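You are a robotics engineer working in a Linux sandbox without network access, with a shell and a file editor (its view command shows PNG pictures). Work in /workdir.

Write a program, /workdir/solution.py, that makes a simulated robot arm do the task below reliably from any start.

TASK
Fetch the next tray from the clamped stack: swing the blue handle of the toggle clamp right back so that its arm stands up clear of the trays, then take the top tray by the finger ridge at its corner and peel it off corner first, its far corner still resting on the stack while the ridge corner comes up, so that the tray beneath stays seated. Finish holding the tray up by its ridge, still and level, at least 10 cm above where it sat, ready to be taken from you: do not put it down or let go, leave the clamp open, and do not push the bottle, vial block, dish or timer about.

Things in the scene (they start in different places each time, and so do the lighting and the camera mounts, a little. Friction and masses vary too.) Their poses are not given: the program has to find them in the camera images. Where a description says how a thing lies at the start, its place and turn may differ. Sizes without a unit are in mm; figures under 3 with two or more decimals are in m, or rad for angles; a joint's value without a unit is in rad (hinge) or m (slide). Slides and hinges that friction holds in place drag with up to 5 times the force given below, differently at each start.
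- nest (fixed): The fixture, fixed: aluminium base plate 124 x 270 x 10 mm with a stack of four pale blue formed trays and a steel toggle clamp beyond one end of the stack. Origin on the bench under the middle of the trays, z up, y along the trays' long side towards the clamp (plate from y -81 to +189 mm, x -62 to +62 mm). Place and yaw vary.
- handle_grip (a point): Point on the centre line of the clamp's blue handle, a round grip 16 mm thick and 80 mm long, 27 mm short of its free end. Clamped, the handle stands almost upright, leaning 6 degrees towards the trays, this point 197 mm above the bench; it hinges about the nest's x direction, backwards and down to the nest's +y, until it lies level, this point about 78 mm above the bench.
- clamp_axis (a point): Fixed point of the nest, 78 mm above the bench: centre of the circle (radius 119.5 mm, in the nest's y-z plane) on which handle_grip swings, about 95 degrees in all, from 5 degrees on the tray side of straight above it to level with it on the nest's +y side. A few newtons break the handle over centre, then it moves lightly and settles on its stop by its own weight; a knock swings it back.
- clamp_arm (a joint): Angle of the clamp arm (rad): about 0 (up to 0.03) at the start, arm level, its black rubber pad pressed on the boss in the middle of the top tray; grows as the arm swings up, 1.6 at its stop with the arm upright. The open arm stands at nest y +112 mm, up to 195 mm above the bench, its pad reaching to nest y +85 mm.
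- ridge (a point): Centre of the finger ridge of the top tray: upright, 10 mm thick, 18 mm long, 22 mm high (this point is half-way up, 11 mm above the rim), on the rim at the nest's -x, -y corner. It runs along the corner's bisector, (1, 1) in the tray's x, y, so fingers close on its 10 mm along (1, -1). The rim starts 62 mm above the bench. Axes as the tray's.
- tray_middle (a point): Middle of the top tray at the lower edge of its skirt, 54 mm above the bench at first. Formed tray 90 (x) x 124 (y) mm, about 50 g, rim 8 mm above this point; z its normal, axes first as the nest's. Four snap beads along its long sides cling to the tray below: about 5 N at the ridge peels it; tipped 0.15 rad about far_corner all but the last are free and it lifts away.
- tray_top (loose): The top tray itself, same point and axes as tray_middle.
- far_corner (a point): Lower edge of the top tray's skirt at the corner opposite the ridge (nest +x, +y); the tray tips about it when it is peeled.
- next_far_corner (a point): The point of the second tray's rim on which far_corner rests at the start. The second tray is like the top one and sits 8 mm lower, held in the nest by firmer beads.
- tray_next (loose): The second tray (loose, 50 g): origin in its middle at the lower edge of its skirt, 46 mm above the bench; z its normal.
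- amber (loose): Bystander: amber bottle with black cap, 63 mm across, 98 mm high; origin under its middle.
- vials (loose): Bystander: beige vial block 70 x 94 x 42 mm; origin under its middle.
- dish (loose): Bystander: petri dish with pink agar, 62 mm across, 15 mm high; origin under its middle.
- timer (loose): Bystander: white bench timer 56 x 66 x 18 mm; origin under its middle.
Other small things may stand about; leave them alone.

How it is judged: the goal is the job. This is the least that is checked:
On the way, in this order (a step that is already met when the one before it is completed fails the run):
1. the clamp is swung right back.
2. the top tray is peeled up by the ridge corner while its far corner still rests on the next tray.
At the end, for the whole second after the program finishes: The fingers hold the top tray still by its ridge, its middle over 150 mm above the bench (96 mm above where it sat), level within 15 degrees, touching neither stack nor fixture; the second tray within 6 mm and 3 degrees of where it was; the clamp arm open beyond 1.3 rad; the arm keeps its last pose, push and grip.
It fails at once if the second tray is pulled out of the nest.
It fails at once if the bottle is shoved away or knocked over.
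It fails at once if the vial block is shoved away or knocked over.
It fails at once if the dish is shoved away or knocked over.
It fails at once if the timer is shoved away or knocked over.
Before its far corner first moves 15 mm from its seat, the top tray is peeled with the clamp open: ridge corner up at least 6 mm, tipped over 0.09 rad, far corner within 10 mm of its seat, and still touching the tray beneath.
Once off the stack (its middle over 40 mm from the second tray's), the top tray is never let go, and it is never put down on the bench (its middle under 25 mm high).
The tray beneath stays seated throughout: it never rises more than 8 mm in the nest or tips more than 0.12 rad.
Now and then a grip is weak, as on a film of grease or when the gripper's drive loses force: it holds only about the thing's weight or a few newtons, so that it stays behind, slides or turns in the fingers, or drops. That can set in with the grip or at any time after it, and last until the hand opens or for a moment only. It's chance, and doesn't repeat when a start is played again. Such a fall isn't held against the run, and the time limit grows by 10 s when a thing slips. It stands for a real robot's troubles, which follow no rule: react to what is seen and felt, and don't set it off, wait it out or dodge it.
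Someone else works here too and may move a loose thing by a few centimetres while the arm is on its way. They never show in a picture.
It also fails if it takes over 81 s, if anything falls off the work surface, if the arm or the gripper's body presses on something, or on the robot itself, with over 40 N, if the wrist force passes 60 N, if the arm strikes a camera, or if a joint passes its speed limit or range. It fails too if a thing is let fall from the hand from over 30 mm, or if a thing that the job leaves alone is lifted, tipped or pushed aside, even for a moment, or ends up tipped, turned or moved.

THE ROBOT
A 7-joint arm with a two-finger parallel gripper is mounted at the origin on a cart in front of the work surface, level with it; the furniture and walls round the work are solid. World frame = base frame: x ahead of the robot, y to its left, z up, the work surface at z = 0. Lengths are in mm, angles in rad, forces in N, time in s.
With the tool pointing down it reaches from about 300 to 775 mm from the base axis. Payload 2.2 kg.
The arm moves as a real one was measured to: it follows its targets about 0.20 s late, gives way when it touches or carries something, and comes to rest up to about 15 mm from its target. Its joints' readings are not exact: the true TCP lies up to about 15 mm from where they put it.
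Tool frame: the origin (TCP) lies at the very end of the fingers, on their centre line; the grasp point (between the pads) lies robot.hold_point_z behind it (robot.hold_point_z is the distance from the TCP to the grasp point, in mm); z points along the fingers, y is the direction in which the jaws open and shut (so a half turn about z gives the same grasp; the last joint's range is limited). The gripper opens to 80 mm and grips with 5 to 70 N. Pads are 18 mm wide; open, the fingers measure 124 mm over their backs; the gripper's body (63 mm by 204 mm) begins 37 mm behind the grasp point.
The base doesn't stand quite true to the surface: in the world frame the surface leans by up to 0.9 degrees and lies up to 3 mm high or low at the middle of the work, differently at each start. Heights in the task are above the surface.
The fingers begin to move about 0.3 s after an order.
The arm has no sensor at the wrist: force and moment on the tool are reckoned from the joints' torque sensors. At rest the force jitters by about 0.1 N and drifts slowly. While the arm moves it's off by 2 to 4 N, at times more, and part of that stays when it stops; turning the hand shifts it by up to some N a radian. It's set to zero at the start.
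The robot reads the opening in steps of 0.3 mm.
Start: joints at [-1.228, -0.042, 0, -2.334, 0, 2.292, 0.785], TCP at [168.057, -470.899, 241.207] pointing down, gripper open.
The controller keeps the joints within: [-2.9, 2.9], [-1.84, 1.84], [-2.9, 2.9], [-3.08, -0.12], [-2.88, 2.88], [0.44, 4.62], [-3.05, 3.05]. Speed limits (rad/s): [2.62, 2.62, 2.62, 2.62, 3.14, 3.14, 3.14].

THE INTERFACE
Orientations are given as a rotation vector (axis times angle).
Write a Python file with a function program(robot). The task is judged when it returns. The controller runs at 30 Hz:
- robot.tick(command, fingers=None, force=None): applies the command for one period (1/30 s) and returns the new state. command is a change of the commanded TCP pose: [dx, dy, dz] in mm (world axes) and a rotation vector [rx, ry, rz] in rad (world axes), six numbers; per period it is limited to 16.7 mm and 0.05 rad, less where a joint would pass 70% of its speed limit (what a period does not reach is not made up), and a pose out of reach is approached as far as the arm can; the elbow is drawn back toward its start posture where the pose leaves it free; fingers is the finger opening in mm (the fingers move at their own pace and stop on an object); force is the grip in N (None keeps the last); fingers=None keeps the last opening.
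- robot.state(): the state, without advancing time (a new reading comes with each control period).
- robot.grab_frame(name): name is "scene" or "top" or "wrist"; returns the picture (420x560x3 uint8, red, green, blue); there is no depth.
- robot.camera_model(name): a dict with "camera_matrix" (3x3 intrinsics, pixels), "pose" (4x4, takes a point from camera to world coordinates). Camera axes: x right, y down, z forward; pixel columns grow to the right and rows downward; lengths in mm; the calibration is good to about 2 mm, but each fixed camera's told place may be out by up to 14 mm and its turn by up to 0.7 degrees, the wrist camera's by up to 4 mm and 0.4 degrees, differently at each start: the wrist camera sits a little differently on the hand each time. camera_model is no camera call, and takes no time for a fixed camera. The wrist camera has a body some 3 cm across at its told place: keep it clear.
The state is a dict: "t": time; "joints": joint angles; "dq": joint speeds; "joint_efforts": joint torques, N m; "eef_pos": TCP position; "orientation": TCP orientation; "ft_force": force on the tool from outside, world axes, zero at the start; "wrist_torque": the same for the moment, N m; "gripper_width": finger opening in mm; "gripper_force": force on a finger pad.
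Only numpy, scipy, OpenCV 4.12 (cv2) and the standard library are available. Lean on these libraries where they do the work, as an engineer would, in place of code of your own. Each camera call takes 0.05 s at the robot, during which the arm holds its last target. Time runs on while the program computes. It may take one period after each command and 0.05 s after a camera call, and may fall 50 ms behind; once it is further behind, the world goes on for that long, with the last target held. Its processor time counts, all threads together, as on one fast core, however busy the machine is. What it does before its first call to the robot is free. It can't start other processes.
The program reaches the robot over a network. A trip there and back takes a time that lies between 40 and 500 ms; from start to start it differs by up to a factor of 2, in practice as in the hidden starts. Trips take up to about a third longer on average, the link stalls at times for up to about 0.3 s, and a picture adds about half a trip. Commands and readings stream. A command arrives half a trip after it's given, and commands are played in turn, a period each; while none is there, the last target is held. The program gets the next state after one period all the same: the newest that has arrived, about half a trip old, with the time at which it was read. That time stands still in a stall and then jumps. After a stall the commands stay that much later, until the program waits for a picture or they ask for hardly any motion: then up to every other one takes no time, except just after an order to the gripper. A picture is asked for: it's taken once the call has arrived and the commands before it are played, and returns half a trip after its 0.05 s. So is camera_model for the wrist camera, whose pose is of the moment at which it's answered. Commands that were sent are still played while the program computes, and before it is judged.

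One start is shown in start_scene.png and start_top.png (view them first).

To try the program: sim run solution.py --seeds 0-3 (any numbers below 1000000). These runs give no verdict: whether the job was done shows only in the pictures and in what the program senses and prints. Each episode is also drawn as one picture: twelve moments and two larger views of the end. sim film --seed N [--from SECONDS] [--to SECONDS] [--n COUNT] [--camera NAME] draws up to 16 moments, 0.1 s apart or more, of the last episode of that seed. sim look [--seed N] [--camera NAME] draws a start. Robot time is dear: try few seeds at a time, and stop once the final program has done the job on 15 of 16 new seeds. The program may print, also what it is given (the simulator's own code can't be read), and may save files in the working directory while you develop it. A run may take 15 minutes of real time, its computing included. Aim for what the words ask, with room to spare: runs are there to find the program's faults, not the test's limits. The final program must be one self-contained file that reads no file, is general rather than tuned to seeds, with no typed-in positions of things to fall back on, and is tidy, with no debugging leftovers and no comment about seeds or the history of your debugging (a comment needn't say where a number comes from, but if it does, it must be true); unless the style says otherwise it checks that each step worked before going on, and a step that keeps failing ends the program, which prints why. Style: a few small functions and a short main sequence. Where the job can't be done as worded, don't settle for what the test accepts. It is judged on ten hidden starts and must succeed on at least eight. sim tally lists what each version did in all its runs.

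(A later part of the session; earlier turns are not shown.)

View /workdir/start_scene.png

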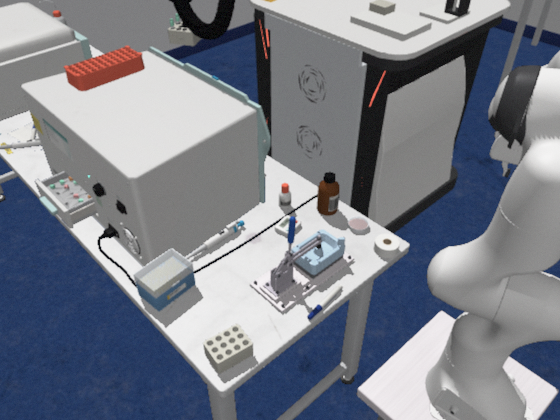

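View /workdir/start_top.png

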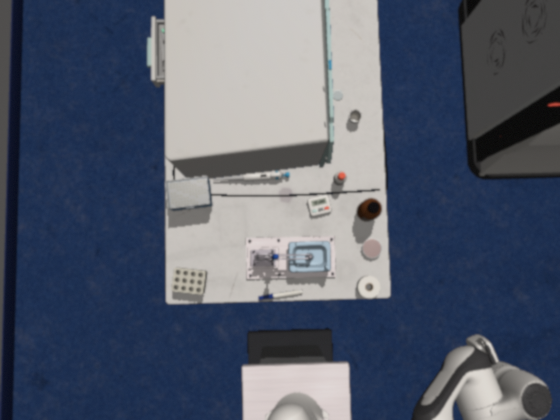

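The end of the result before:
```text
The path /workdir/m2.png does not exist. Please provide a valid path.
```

```bash
cd /workdir; cat > ba.py <<'E'
import pickle,cv2,numpy as np
from scipy.optimize import least_squares
from scipy.spatial.transform import Rotation as R
np.set_printoptions(precision=2,suppress=True,linewidth=150)
sh,log=pickle.load(open('d/p1.pkl','rb'))
obs={3:dict(A=(697,62),B=(803,65),C=(999,70),D=(706,184),E=(803,186),pA=(684.5,50),pC=(1011,59),b1=(866,90),b2=(978,92),S=(924,154)),
5:dict(E=(224,528),B=(358,528),F=(231,711),b3=(237,609),b1=(348,609),S=(293,679)),
6:dict(D=(790,491),A=(939,495),E=(791,609),B=(927,614),F=(792,785),pD=(778.5,473),pA=(953,478),b2=(906,800)),
7:dict(E=(1280,474),C=(1536,541),b3=(1332,526),b2=(1511,534),b1=(1425,433),S=(1423,538),pC=(1551,541)),
8:dict(C=(435,880),b2=(402,851),b4=(270,980),b3=(138,849),pC=(455,880),pF=(294,1029),RT=(295.5,1001)),
10:dict(C=(1332,886),F=(1417,1050),b2=(1274,947),b1=(1129,1026),S=(1217,1091),pC=(1342,863),pF=(1438,1053),b3=(1222,1153)),
11:dict(C=(235,1303),F=(300,1432),B=(48,1406),E=(124,1517),D=(38,1559),b2=(195,1349),b1=(86,1406),b3=(153,1506),S=(159,1451),pC=(242,1286),pF=(315,1434))}
obs={i:{k:np.array([v[0]%560,v[1]%420],float) for k,v in o.items()} for i,o in obs.items()}
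obs[4]={k:(np.array(v)-1)/3+(80,0) for k,v in dict(A=(77,88),B=(465,97),C=(1186,114),D=(125,530),E=(470,538),pA=(31,41),pC=(1226,69),pD=(92,558),b1=(704,178),b2=(1119,187),b3=(684,566),b4=(1059,573),S=(922,427),RT=(1145,578)).items()}
obs[9]={k:(np.array(v)-(1,781))/3+(60,0) for k,v in dict(b3=(88,812),b2=(1193,839),b4=(636,1347),S=(619,803),RT=(742,1433)).items()}
for i,o in obs.items():
    g=cv2.GaussianBlur(sh[i]['im'].mean(2),(0,0),1.2)
    for k in 'ABCDEF':
        if k in o:
            x,y=np.round(o[k]).astype(int); w=g[y-3:y+4,x-3:x+4]; w=(w.min()+8-w).clip(0); yy,xx=np.mgrid[-3:4,-3:4]
            o[k]=np.array([x+(w*xx).sum()/w.sum(),y+(w*yy).sum()/w.sum()])
P=dict(A=(53,180,12),B=(53,90,12),C=(53,-72,12),D=(-53,180,12),E=(-53,90,12),F=(-53,-72,12),b1=(40,40,63),b2=(40,-40,63),b3=(-40,40,63),b4=(-40,-40,63),S=(0,0,100),RT=(-38,-55,84))
fix=dict(pA=(62,189,10),pC=(62,-81,10),pD=(-62,189,10),pF=(-62,-81,10))
ids=sorted(obs); ks=list(P)
def T(v): M=np.eye(4);M[:3,:3]=R.from_rotvec(v[3:]).as_matrix();M[:3,3]=v[:3];return M
def cams(x): return {i:np.linalg.inv(sh[i]['m']['pose']@T(x[6+6*j:12+6*j]))@T(x[:6]) for j,i in enumerate(ids)}
def res(x):
    pts=dict(zip(ks,x[6+6*len(ids):].reshape(-1,3)));pts.update(fix);r=[]
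    for i,M in cams(x).items():
        for k,uv in obs[i].items():
            q=sh[i]['m']['camera_matrix']@(M@np.r_[pts[k],1])[:3]; r+=list(q[:2]/q[2]-uv)
    return np.r_[r,(x[6:6+6*len(ids)].reshape(-1,6)/[5,5,5,.01,.01,.01]).ravel()*0.5]
x0=np.r_[565,60,0,0,0,.23,np.zeros(6*len(ids)),np.array(list(P.values())).ravel()]
s=least_squares(res,x0,loss='soft_l1',x_scale='jac');x=s.x
print(x[:3],x[3:6]*1000,np.std(s.fun));print(x[6:6+6*len(ids)].reshape(-1,6)*[1,1,1,1e3,1e3,1e3])
for k,p in zip(ks,x[6+6*len(ids):].reshape(-1,3)):print(k,p)
C=cams(x);pickle.dump(C,open('d/cams1.pkl','wb'))
def rect(i,z,x0=-75,x1=75,y0=-90,y1=90,f=4):
    H=sh[i]['m']['camera_matrix']@C[i][:3]@np.array([[1/f,0,x0],[0,-1/f,y1],[0,0,z],[0,0,1]])
    im=cv2.warpPerspective(sh[i]['im'][...,::-1].copy(),H,((x1-x0)*f,(y1-y0)*f),flags=cv2.INTER_CUBIC|cv2.WARP_INVERSE_MAP)
    im=(255*(im/200).clip(0,1)**0.7).astype('u1')
    for gx in range(-70,71,10):
        for gy in range(-80,81,10): cv2.circle(im,((gx-x0)*f,(y1-gy)*f),1,(0,0,255),-1)
    return im
cv2.imwrite('m.png',np.vstack([np.hstack([rect(i,62) for i in r]) for r in ((4,7,8),(9,10,11))]))
E
python3 ba.py
```

View /workdir/m.png

```text
[566.73  58.54   4.29] [  7.33 -24.38 210.49] 0.34038005490016865
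[[ 1.12  1.18  0.93  7.18 -1.82 -2.62]
 [-0.49 -1.78  1.39  0.48  3.09  0.32]
 [-2.23  1.69 -0.13  9.85  0.62 -2.14]
 [-1.34 -0.31  0.99  4.39 -1.32 -2.55]
 [-1.45 -1.7  -0.44  0.3   0.59 -1.62]
 [ 0.19 -0.26 -0.29  0.99 -6.72  5.02]
 [-1.24 -1.24 -0.61 -9.17  1.82  5.67]
 [ 3.8  -0.7  -1.1   6.   -5.81 -0.39]
 [-3.4  -2.02 -2.63 -2.82 12.76  2.92]]
A [ 52.38 177.95  17.38]
B [52.65 90.55 17.74]
C [ 53.18 -71.22  17.54]
D [-52.   177.72  18.14]
E [-51.74  90.36  19.04]
F [-51.74 -71.49  19.25]
b1 [40.37 40.15 68.96]
b2 [ 40.81 -40.42  68.51]
b3 [-38.31  39.83  70.01]
b4 [-38.53 -40.29  69.7 ]
S [  1.71   1.38 105.21]
RT [-34.66 -53.63  80.31]
```

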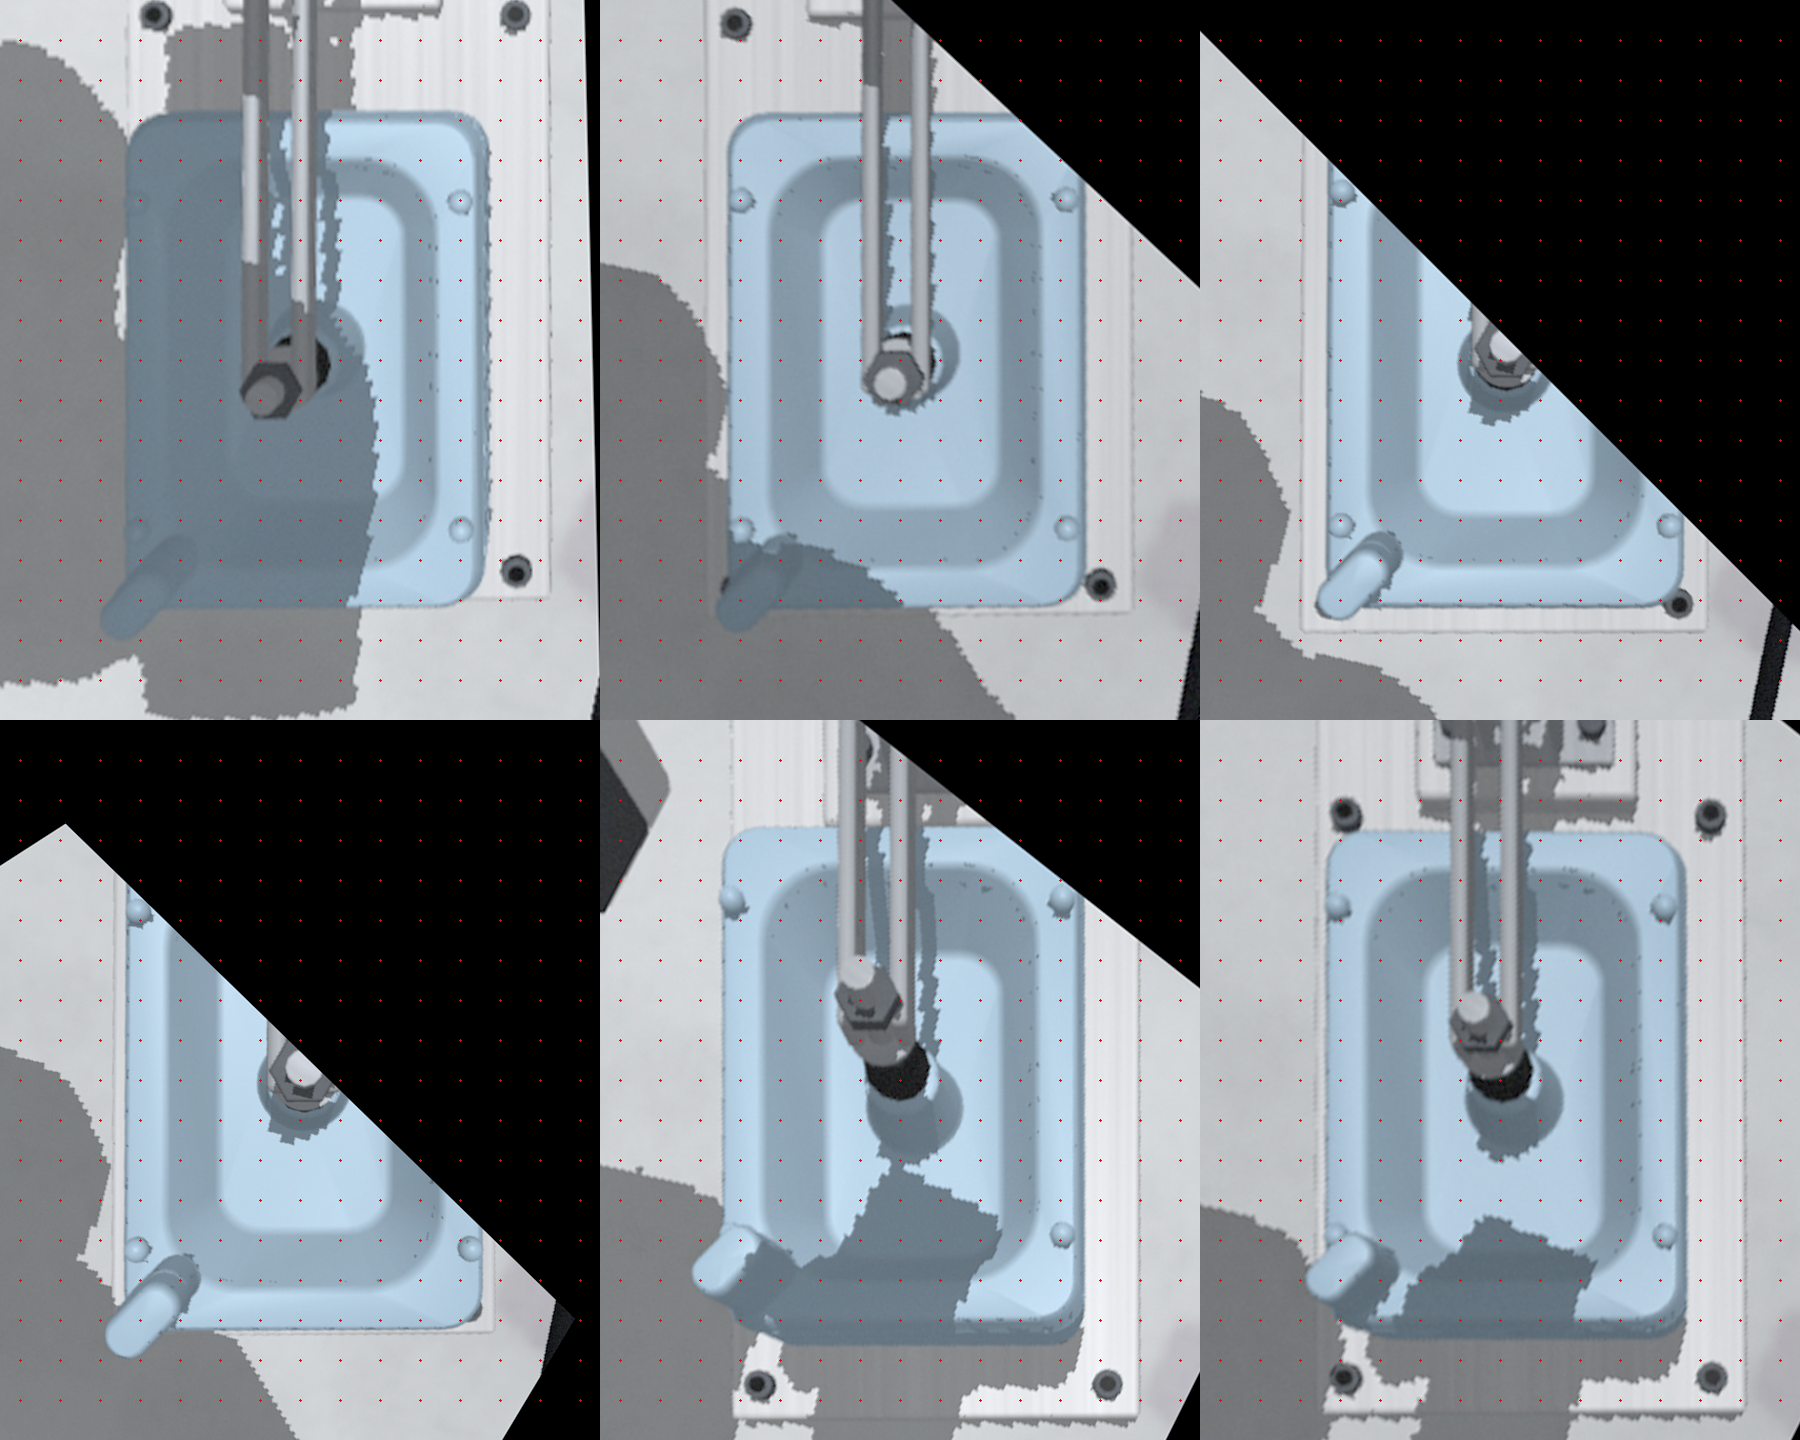

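```bash
cd /workdir; cat > ba2.py <<'E'
exec(open('ba.py').read().split("def res(x)")[0])
def proj(M,K,p,e):
    q=(M@np.r_[p,1])[:3]; n=q[:2]/q[2]; n=n*(1+e[0]*(n@n))*(1+e[1]); return n*K[0,0]+K[:2,2]
for use in ([0,0],[1,0],[0,1],[1,1]):
    def res(x):
        e=x[-2:]*use
        pts=dict(zip(ks,x[6+6*len(ids):-2].reshape(-1,3)));pts.update(fix);r=[]
        for i,M in cams(x).items():
            for k,uv in obs[i].items(): r+=list(proj(M,sh[i]['m']['camera_matrix'],pts[k],e)-uv)
        return np.r_[r,(x[6:6+6*len(ids)].reshape(-1,6)/[5,5,5,.01,.01,.01]).ravel()*0.3,x[-2:]]
    x0=np.r_[565,60,0,0,0,.23,np.zeros(6*len(ids)),np.array(list(P.values())).ravel(),0,0]
    s=least_squares(res,x0,loss='soft_l1',x_scale='jac');x=s.x
    print(use,x[-2:]*100,x[:3],x[3:6]*1000,s.cost)
    if use[0]:
        print(x[6:6+6*len(ids)].reshape(-1,6)*[1,1,1,1e3,1e3,1e3])
        for k,p in zip(ks,x[6+6*len(ids):-2].reshape(-1,3)):print(k,p)
E
python3 ba2.py
```

```text
[0, 0] [0. 0.] [566.76  58.62   4.24] [  6.83 -24.09 210.5 ] 10.004885012996857
[1, 0] [-0.83  0.  ] [566.89  58.74   4.78] [  7.66 -24.66 210.37] 9.927929898833515
[[  1.58   1.76   1.35   8.85  -3.26  -2.92]
 [ -0.12  -1.9    1.69   0.2    1.61   0.2 ]
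 [ -1.84   2.9   -0.04  13.17  -0.09  -2.14]
 [ -1.3    0.6    0.91   6.9   -1.05  -2.15]
 [ -1.67  -2.02  -0.32  -0.45   1.44  -1.73]
 [  0.07  -0.35  -0.15   1.03  -6.29   5.27]
 [ -1.43  -1.86  -0.71 -12.76   2.84   6.11]
 [  3.27  -0.07  -1.16   8.01  -4.66  -0.1 ]
 [ -4.64  -1.76  -2.61  -2.34  15.73   3.22]]
A [ 52.38 177.91  17.35]
B [52.54 90.48 17.63]
C [ 53.14 -71.18  17.57]
D [-52.09 177.65  17.89]
E [-51.85  90.27  18.72]
F [-51.86 -71.44  18.91]
b1 [40.29 40.12 69.22]
b2 [ 40.71 -40.34  68.57]
b3 [-38.28  39.75  70.07]
b4 [-38.69 -40.38  69.21]
S [  1.67   1.44 105.33]
RT [-34.82 -53.73  79.77]
[0, 1] [0.   1.41] [565.93  57.82   0.13] [  6.39 -25.59 210.57] 9.855058207928906
[1, 1] [-0.74  1.33] [566.1   57.98   0.85] [  7.12 -26.05 210.45] 9.796778708899819
[[  1.55   1.36   0.17   8.7   -1.84  -2.56]
 [ -0.    -2.38   1.39   0.25   2.83   0.61]
 [ -2.25   1.82  -1.36  11.96  -1.47  -2.74]
 [ -1.58  -1.08   0.05   4.06  -2.68  -2.88]
 [ -1.92  -2.    -0.74   0.57   1.64  -2.  ]
 [ -0.07  -0.12   0.79   3.35  -6.23   5.06]
 [ -1.53  -1.81   1.07 -10.18   2.39   5.87]
 [  4.52  -1.04  -0.8    7.02  -5.88  -0.17]
 [ -3.45  -2.48  -3.41  -2.33  14.8    3.39]]
A [ 52.43 177.96  17.36]
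B [52.6  90.51 17.74]
C [ 53.19 -71.23  17.5 ]
D [-52.13 177.65  17.82]
E [-51.82  90.24  18.94]
F [-51.77 -71.43  19.23]
b1 [40.59 40.19 69.44]
b2 [ 40.99 -40.43  68.69]
b3 [-38.15  39.8   70.34]
b4 [-38.64 -40.54  69.09]
S [  2.01   1.43 105.77]
RT [-34.7  -53.88  79.88]
```

```bash
cd /workdir; for s in 1 2 3 4 5 20 23 25; do f=$(sim look --seed $s --camera wrist | awk '{print $2}'); mv $f tops/wrist_$s.png; done; python3 -c "
import pickle,cv2,numpy as np
sh,log=pickle.load(open('d/p1.pkl','rb'))
def z(im,f=3): 
    im=im[330:].astype(float)
    return cv2.resize((255*(im/220).clip(0,1)**0.55).astype('u1'),None,fx=f,fy=f,interpolation=cv2.INTER_CUBIC)
cv2.imwrite('m.png',np.vstack([z(sh[i]['im'][...,::-1]) for i in (2,9,12,13)]+[z(cv2.imread(f'tops/wrist_{s}.png')) for s in (1,3,20)]))
print([sh[i]['st']['gripper_width'] for i in (2,9,12,13)])
"
```

View /workdir/m.png

```text
[80.372, 80.372, 29.998, 0.566]
```

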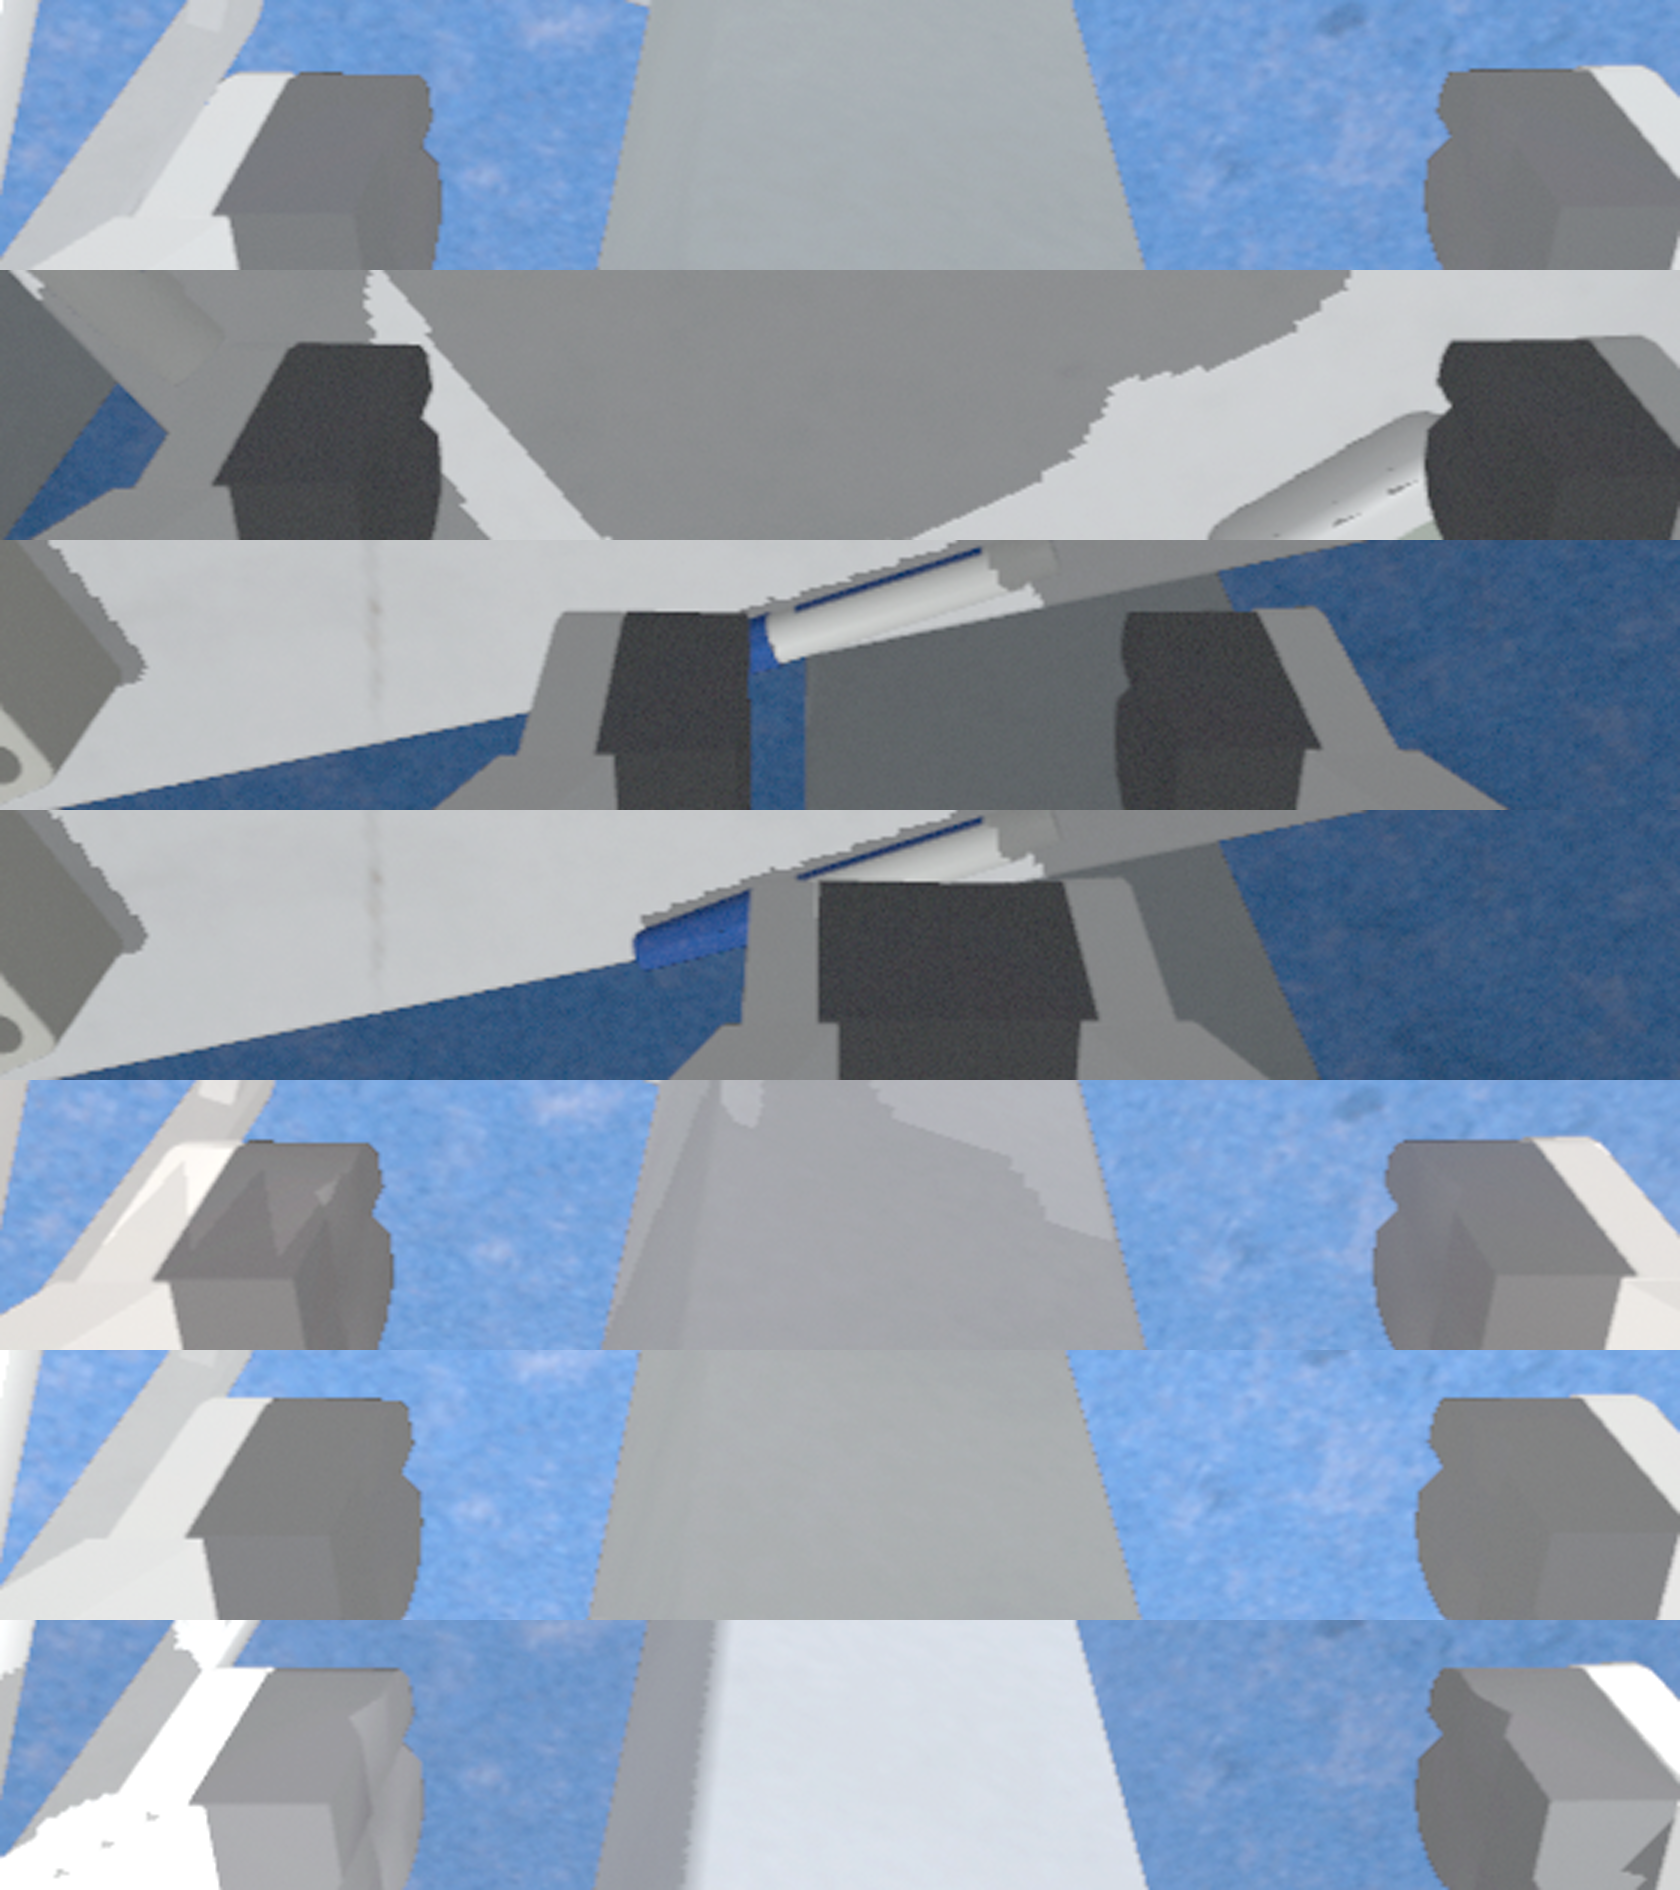

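```bash
cd /workdir; cat > an1.py <<'E'
import pickle,cv2,numpy as np
from scipy.spatial.transform import Rotation as R
np.set_printoptions(precision=1,suppress=True,linewidth=170)
sh,log=pickle.load(open('d/p1.pkl','rb'))
a=cv2.resize(sh[0]['im'][110:320,140:420,::-1],None,fx=4,fy=4,interpolation=cv2.INTER_CUBIC)
b=cv2.resize(sh[1]['im'][110:380,100:380,::-1],None,fx=4,fy=4,interpolation=cv2.INTER_CUBIC)
def P(i,p,o):
    m=sh[i]['m'];q=m['camera_matrix']@(np.linalg.inv(m['pose'])@np.r_[p,1])[:3];return tuple(((q[:2]/q[2]-o)*4+1.5).astype(int))
for x in (400,500,600,700,750,800):
    for i,im,o in((0,a,(140,110)),(1,b,(100,110))):
        cv2.line(im,P(i,(x,-300,0),o),P(i,(x,400,0),o),(0,0,255),1);cv2.putText(im,str(x),P(i,(x,380,0),o),0,.6,(0,255,255),2)
for y in range(-300,401,100):
    for i,im,o in((0,a,(140,110)),(1,b,(100,110))): cv2.line(im,P(i,(400,y,0),o),P(i,(800,y,0),o),(0,160,0),1)
cv2.imwrite('m.png',np.vstack([a,b]))
for st,p,r in log[60:420:6]: print('%.2f'%st['t'],p,st['eef_pos']-p,1000*(R.from_rotvec(st['orientation'])*R.from_rotvec(r).inv()).as_rotvec(),st['ft_force'])
E
python3 an1.py
```

View /workdir/m.png

```text
2.97 [ 382.9 -293.3  339.8] [ -9.8 -11.9  -8.2] [-22.9   5.3 -46.6] [-3.6  0.2 -0.4]
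3.17 [ 390.8 -274.6  339.4] [-12.1 -25.1  -4.5] [-23.2   4.3 -64.4] [-3.4 -0.6 -1.4]
3.36 [ 402.9 -246.   338.7] [-19.8 -47.1  -4.1] [ -21.7    5.8 -102.5] [-5.1 -1.5 -0.7]
3.54 [ 418.3 -209.8  337.8] [-24.7 -67.7  -3.5] [ -17.9    6.2 -139.2] [-6.  -0.2 -0.7]
3.76 [ 436.1 -168.   336.8] [-25.3 -78.8  -2.9] [ -13.3    5.6 -157.8] [-5.6 -1.  -1.2]
3.96 [ 455.3 -122.7  335.7] [-27.7 -85.4  -2.3] [ -12.2    4.9 -169.8] [-6.7 -1.2 -0.3]
4.17 [475.  -76.3 334.5] [-29.4 -86.   -1.6] [ -12.     4.2 -168.1] [-6.3 -1.  -0.6]
4.36 [494.4 -30.7 333.4] [-34.8 -86.5  -1.5] [ -13.6    5.  -165.7] [-7.1 -2.7 -2.1]
4.56 [512.4  11.8 332.4] [-40.6 -81.8  -0.5] [ -17.9    3.9 -152.1] [-7.2 -2.5 -0.6]
4.76 [528.3  49.1 331.5] [-40.7 -73.4   0.8] [ -13.1    0.2 -137. ] [-7.1 -3.4 -1.3]
4.97 [541.   79.1 330.7] [-36.2 -59.2   0.7] [   1.4   -0.9 -113.4] [-8.5 -3.3 -1.1]
5.17 [549.8  99.6 330.2] [-29.5 -44.5   0. ] [  6.1  -2.4 -83.2] [-8.8 -4.8  0.2]
5.36 [553.5 108.5 330. ] [-20.6 -26.7  -1.1] [  8.   -5.  -45.8] [-8.2 -3.8 -0.5]
5.55 [553.6 108.7 330. ] [-11.2  -7.8  -2.5] [10.3 -7.4 -8.2] [-7.8 -4.2 -0.5]
5.76 [553.6 108.7 330. ] [-5.8  0.1 -3.5] [12.8 -8.3  7.4] [-8.1 -4.7 -0.8]
5.97 [553.6 108.7 330. ] [-4.  -0.8 -3.7] [13.6 -8.6  5.4] [-8.1 -4.8 -0.8]
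6.63 [553.2 108.6 328.8] [-3.4 -0.7 -2.4] [12.3 -9.2  5.4] [-8.1 -4.3 -0.9]
6.83 [541.5 105.8 292.6] [ 8.4  2.  33.9] [12.2 -9.3  5.3] [-8.1 -4.2 -1. ]
7.03 [534.1 104.1 270. ] [14.6  3.2 52.8] [11.6 -2.6  4.7] [-7.7 -4.5  0.2]
7.23 [534.1 104.1 270. ] [ 5.4  1.  19.1] [11.3 12.2  3.2] [-7.2 -3.2 -1.1]
7.43 [534.1 104.1 270. ] [-1.5 -0.4 -3.4] [11.2 23.2  2.4] [-7.6 -5.1 -1.4]
7.63 [534.1 104.1 270. ] [-1.1 -0.2 -3.8] [10.9 20.1  2.7] [-7.1 -4.7 -0.7]
8.28 [534.2 104.2 270.1] [-1.  -0.2 -4. ] [ 9.4 19.2 -2.4] [-6.9 -4.6 -0.6]
8.49 [534.6 104.5 270.9] [-1.4 -0.7 -4.8] [  8.9  19.3 -43.2] [-6.9 -4.6 -0.6]
8.69 [535.5 105.2 272.3] [-2.4 -0.7 -6.3] [   7.7   19.7 -114.8] [-7.1 -4.8 -0.6]
8.89 [536.6 106.2 274.3] [-3.8 -0.4 -8.3] [   6.6   19.8 -174.8] [-7.4 -4.6 -0.6]
9.09 [538.  107.3 276.7] [ -5.1  -1.3 -10.4] [   5.7   19.2 -230.6] [-8.6 -6.  -0.5]
9.28 [539.6 108.6 279.5] [ -5.7  -1.9 -11.5] [   5.9   15.9 -279. ] [-8.7 -6.1  0.5]
9.45 [541.3 110.1 282.5] [ -5.7  -2.2 -12.3] [   7.    11.3 -323.9] [-8.9 -6.7 -0.8]
9.69 [543.  111.5 285.5] [ -4.8  -2.  -11.9] [   9.4    3.8 -315. ] [-8.6 -9.  -0.9]
9.89 [544.8 113.  288.5] [ -4.5  -2.  -12.1] [  11.4   -1.9 -331.5] [-8.5 -9.7  0.1]
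10.09 [546.4 114.3 291.5] [ -4.5  -2.  -11.8] [  12.3   -4.9 -326.5] [-8.  -9.2 -0.3]
10.29 [547.9 115.6 294.1] [ -4.6  -2.  -10.8] [  12.4   -6.  -308.1] [ -6.6 -10.9  -1. ]
10.49 [549.3 116.7 296.4] [-4.7 -1.8 -9.7] [  12.3   -6.8 -277.4] [ -6.3 -10.4  -1.2]
10.68 [550.3 117.6 298.2] [-4.8 -1.6 -8.5] [  12.2   -7.4 -240.3] [ -5.2 -11.7  -0.7]
10.88 [551.  118.2 299.5] [-4.6 -1.3 -7. ] [  11.9   -8.2 -185. ] [ -5.4 -11.5   0.1]
11.08 [551.3 118.4 300. ] [-4.2 -0.8 -5.3] [  11.5   -8.9 -117.6] [ -4.7 -12.3  -1.7]
11.28 [551.3 118.4 300. ] [-3.7 -0.4 -3.9] [ 11.   -9.5 -55.9] [ -5.4 -12.8  -2. ]
11.49 [551.3 118.4 300. ] [-3.5 -0.2 -3.3] [ 10.6  -9.8 -25. ] [ -5.  -12.6  -2.2]
11.69 [551.3 118.4 300. ] [-3.5 -0.2 -3.2] [ 10.2  -9.7 -19.5] [ -4.9 -12.5  -2. ]
12.32 [551.1 119.6 299.4] [-3.2 -1.4 -2.7] [  9.4  -9.8 -18.1] [ -4.7 -12.4  -2.1]
12.53 [542.8 154.9 281.3] [  5.1 -36.7  15.5] [  9.4  -9.9 -18. ] [ -4.7 -12.5  -2.1]
12.72 [537.6 176.8 270. ] [  8.7 -52.3  24.5] [ 8.9 -5.8 -7.1] [ -3.6 -14.   -0.5]
12.94 [537.6 176.8 270. ] [  0.1 -14.8   8.7] [ 8.4 10.8  8.7] [ -3.5 -12.7  -0.5]
13.11 [537.6 176.8 270. ] [-4.   2.3 -0.6] [ 8.2 17.9 13.7] [ -3.  -11.8  -0.4]
13.34 [537.6 176.8 270. ] [-3.   0.5 -1.5] [ 8.  17.7  9.2] [ -3.9 -12.9  -0.2]
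13.98 [537.7 174.9 270.1] [-2.5  0.6 -1.6] [ 7.7 17.4 16.3] [ -4.2 -12.5  -0.1]
14.17 [537.9 161.3 271.1] [-2.7 14.1 -2.6] [ 8.2 17.  90.8] [ -4.3 -12.3  -0.1]
14.38 [538.4 138.3 272.7] [-1.6 32.5 -4.2] [  8.1  16.4 190.9] [ -4.5 -11.9  -0.2]
14.58 [538.9 110.1 274.7] [ 1.9 44.6 -6.7] [  5.8  16.8 254.9] [ -4.6 -11.9  -1.2]
14.78 [539.4  81.3 276.7] [ 3.8 48.8 -8.2] [  2.9  17.7 281.3] [ -4.8 -10.8  -0.9]
14.97 [539.9  56.1 278.4] [ 4.5 45.2 -7.7] [  1.2  16.4 272.1] [ -6.  -10.5  -0.8]
15.17 [540.3  38.8 279.6] [ 4.4 35.9 -6.5] [  0.3  14.6 228.8] [ -7.9 -10.8  -0.2]
15.38 [540.3  33.7 280. ] [ 4.2 16.2 -5.1] [ -0.5  13.  120.4] [ -7.8 -10.7  -0.9]
15.56 [540.3  33.7 280. ] [ 4.2  2.9 -4.2] [-0.8 11.9 47.7] [ -7.7 -10.5  -0.9]
15.78 [540.3  33.7 280. ] [ 3.9 -1.  -3.9] [-0.8 11.7 19.3] [-6.4 -8.6 -1. ]
15.98 [540.3  33.7 280. ] [ 3.8 -1.  -4. ] [-0.8 12.  15.1] [-6.6 -8.6 -0.9]
16.62 [539.7  29.3 273.4] [4.4 3.3 2.6] [-0.8 12.1 14.1] [-6.7 -8.6 -0.9]
16.82 [536.    4.7 236.5] [ 8.  27.7 39.3] [-0.8 12.6 13.8] [-6.3 -8.3 -0.4]
17.02 [532.6 -17.5 203.1] [ 7.6 41.2 60.8] [-0.8 10.5 -1.3] [-7.2 -8.7  1.5]
```

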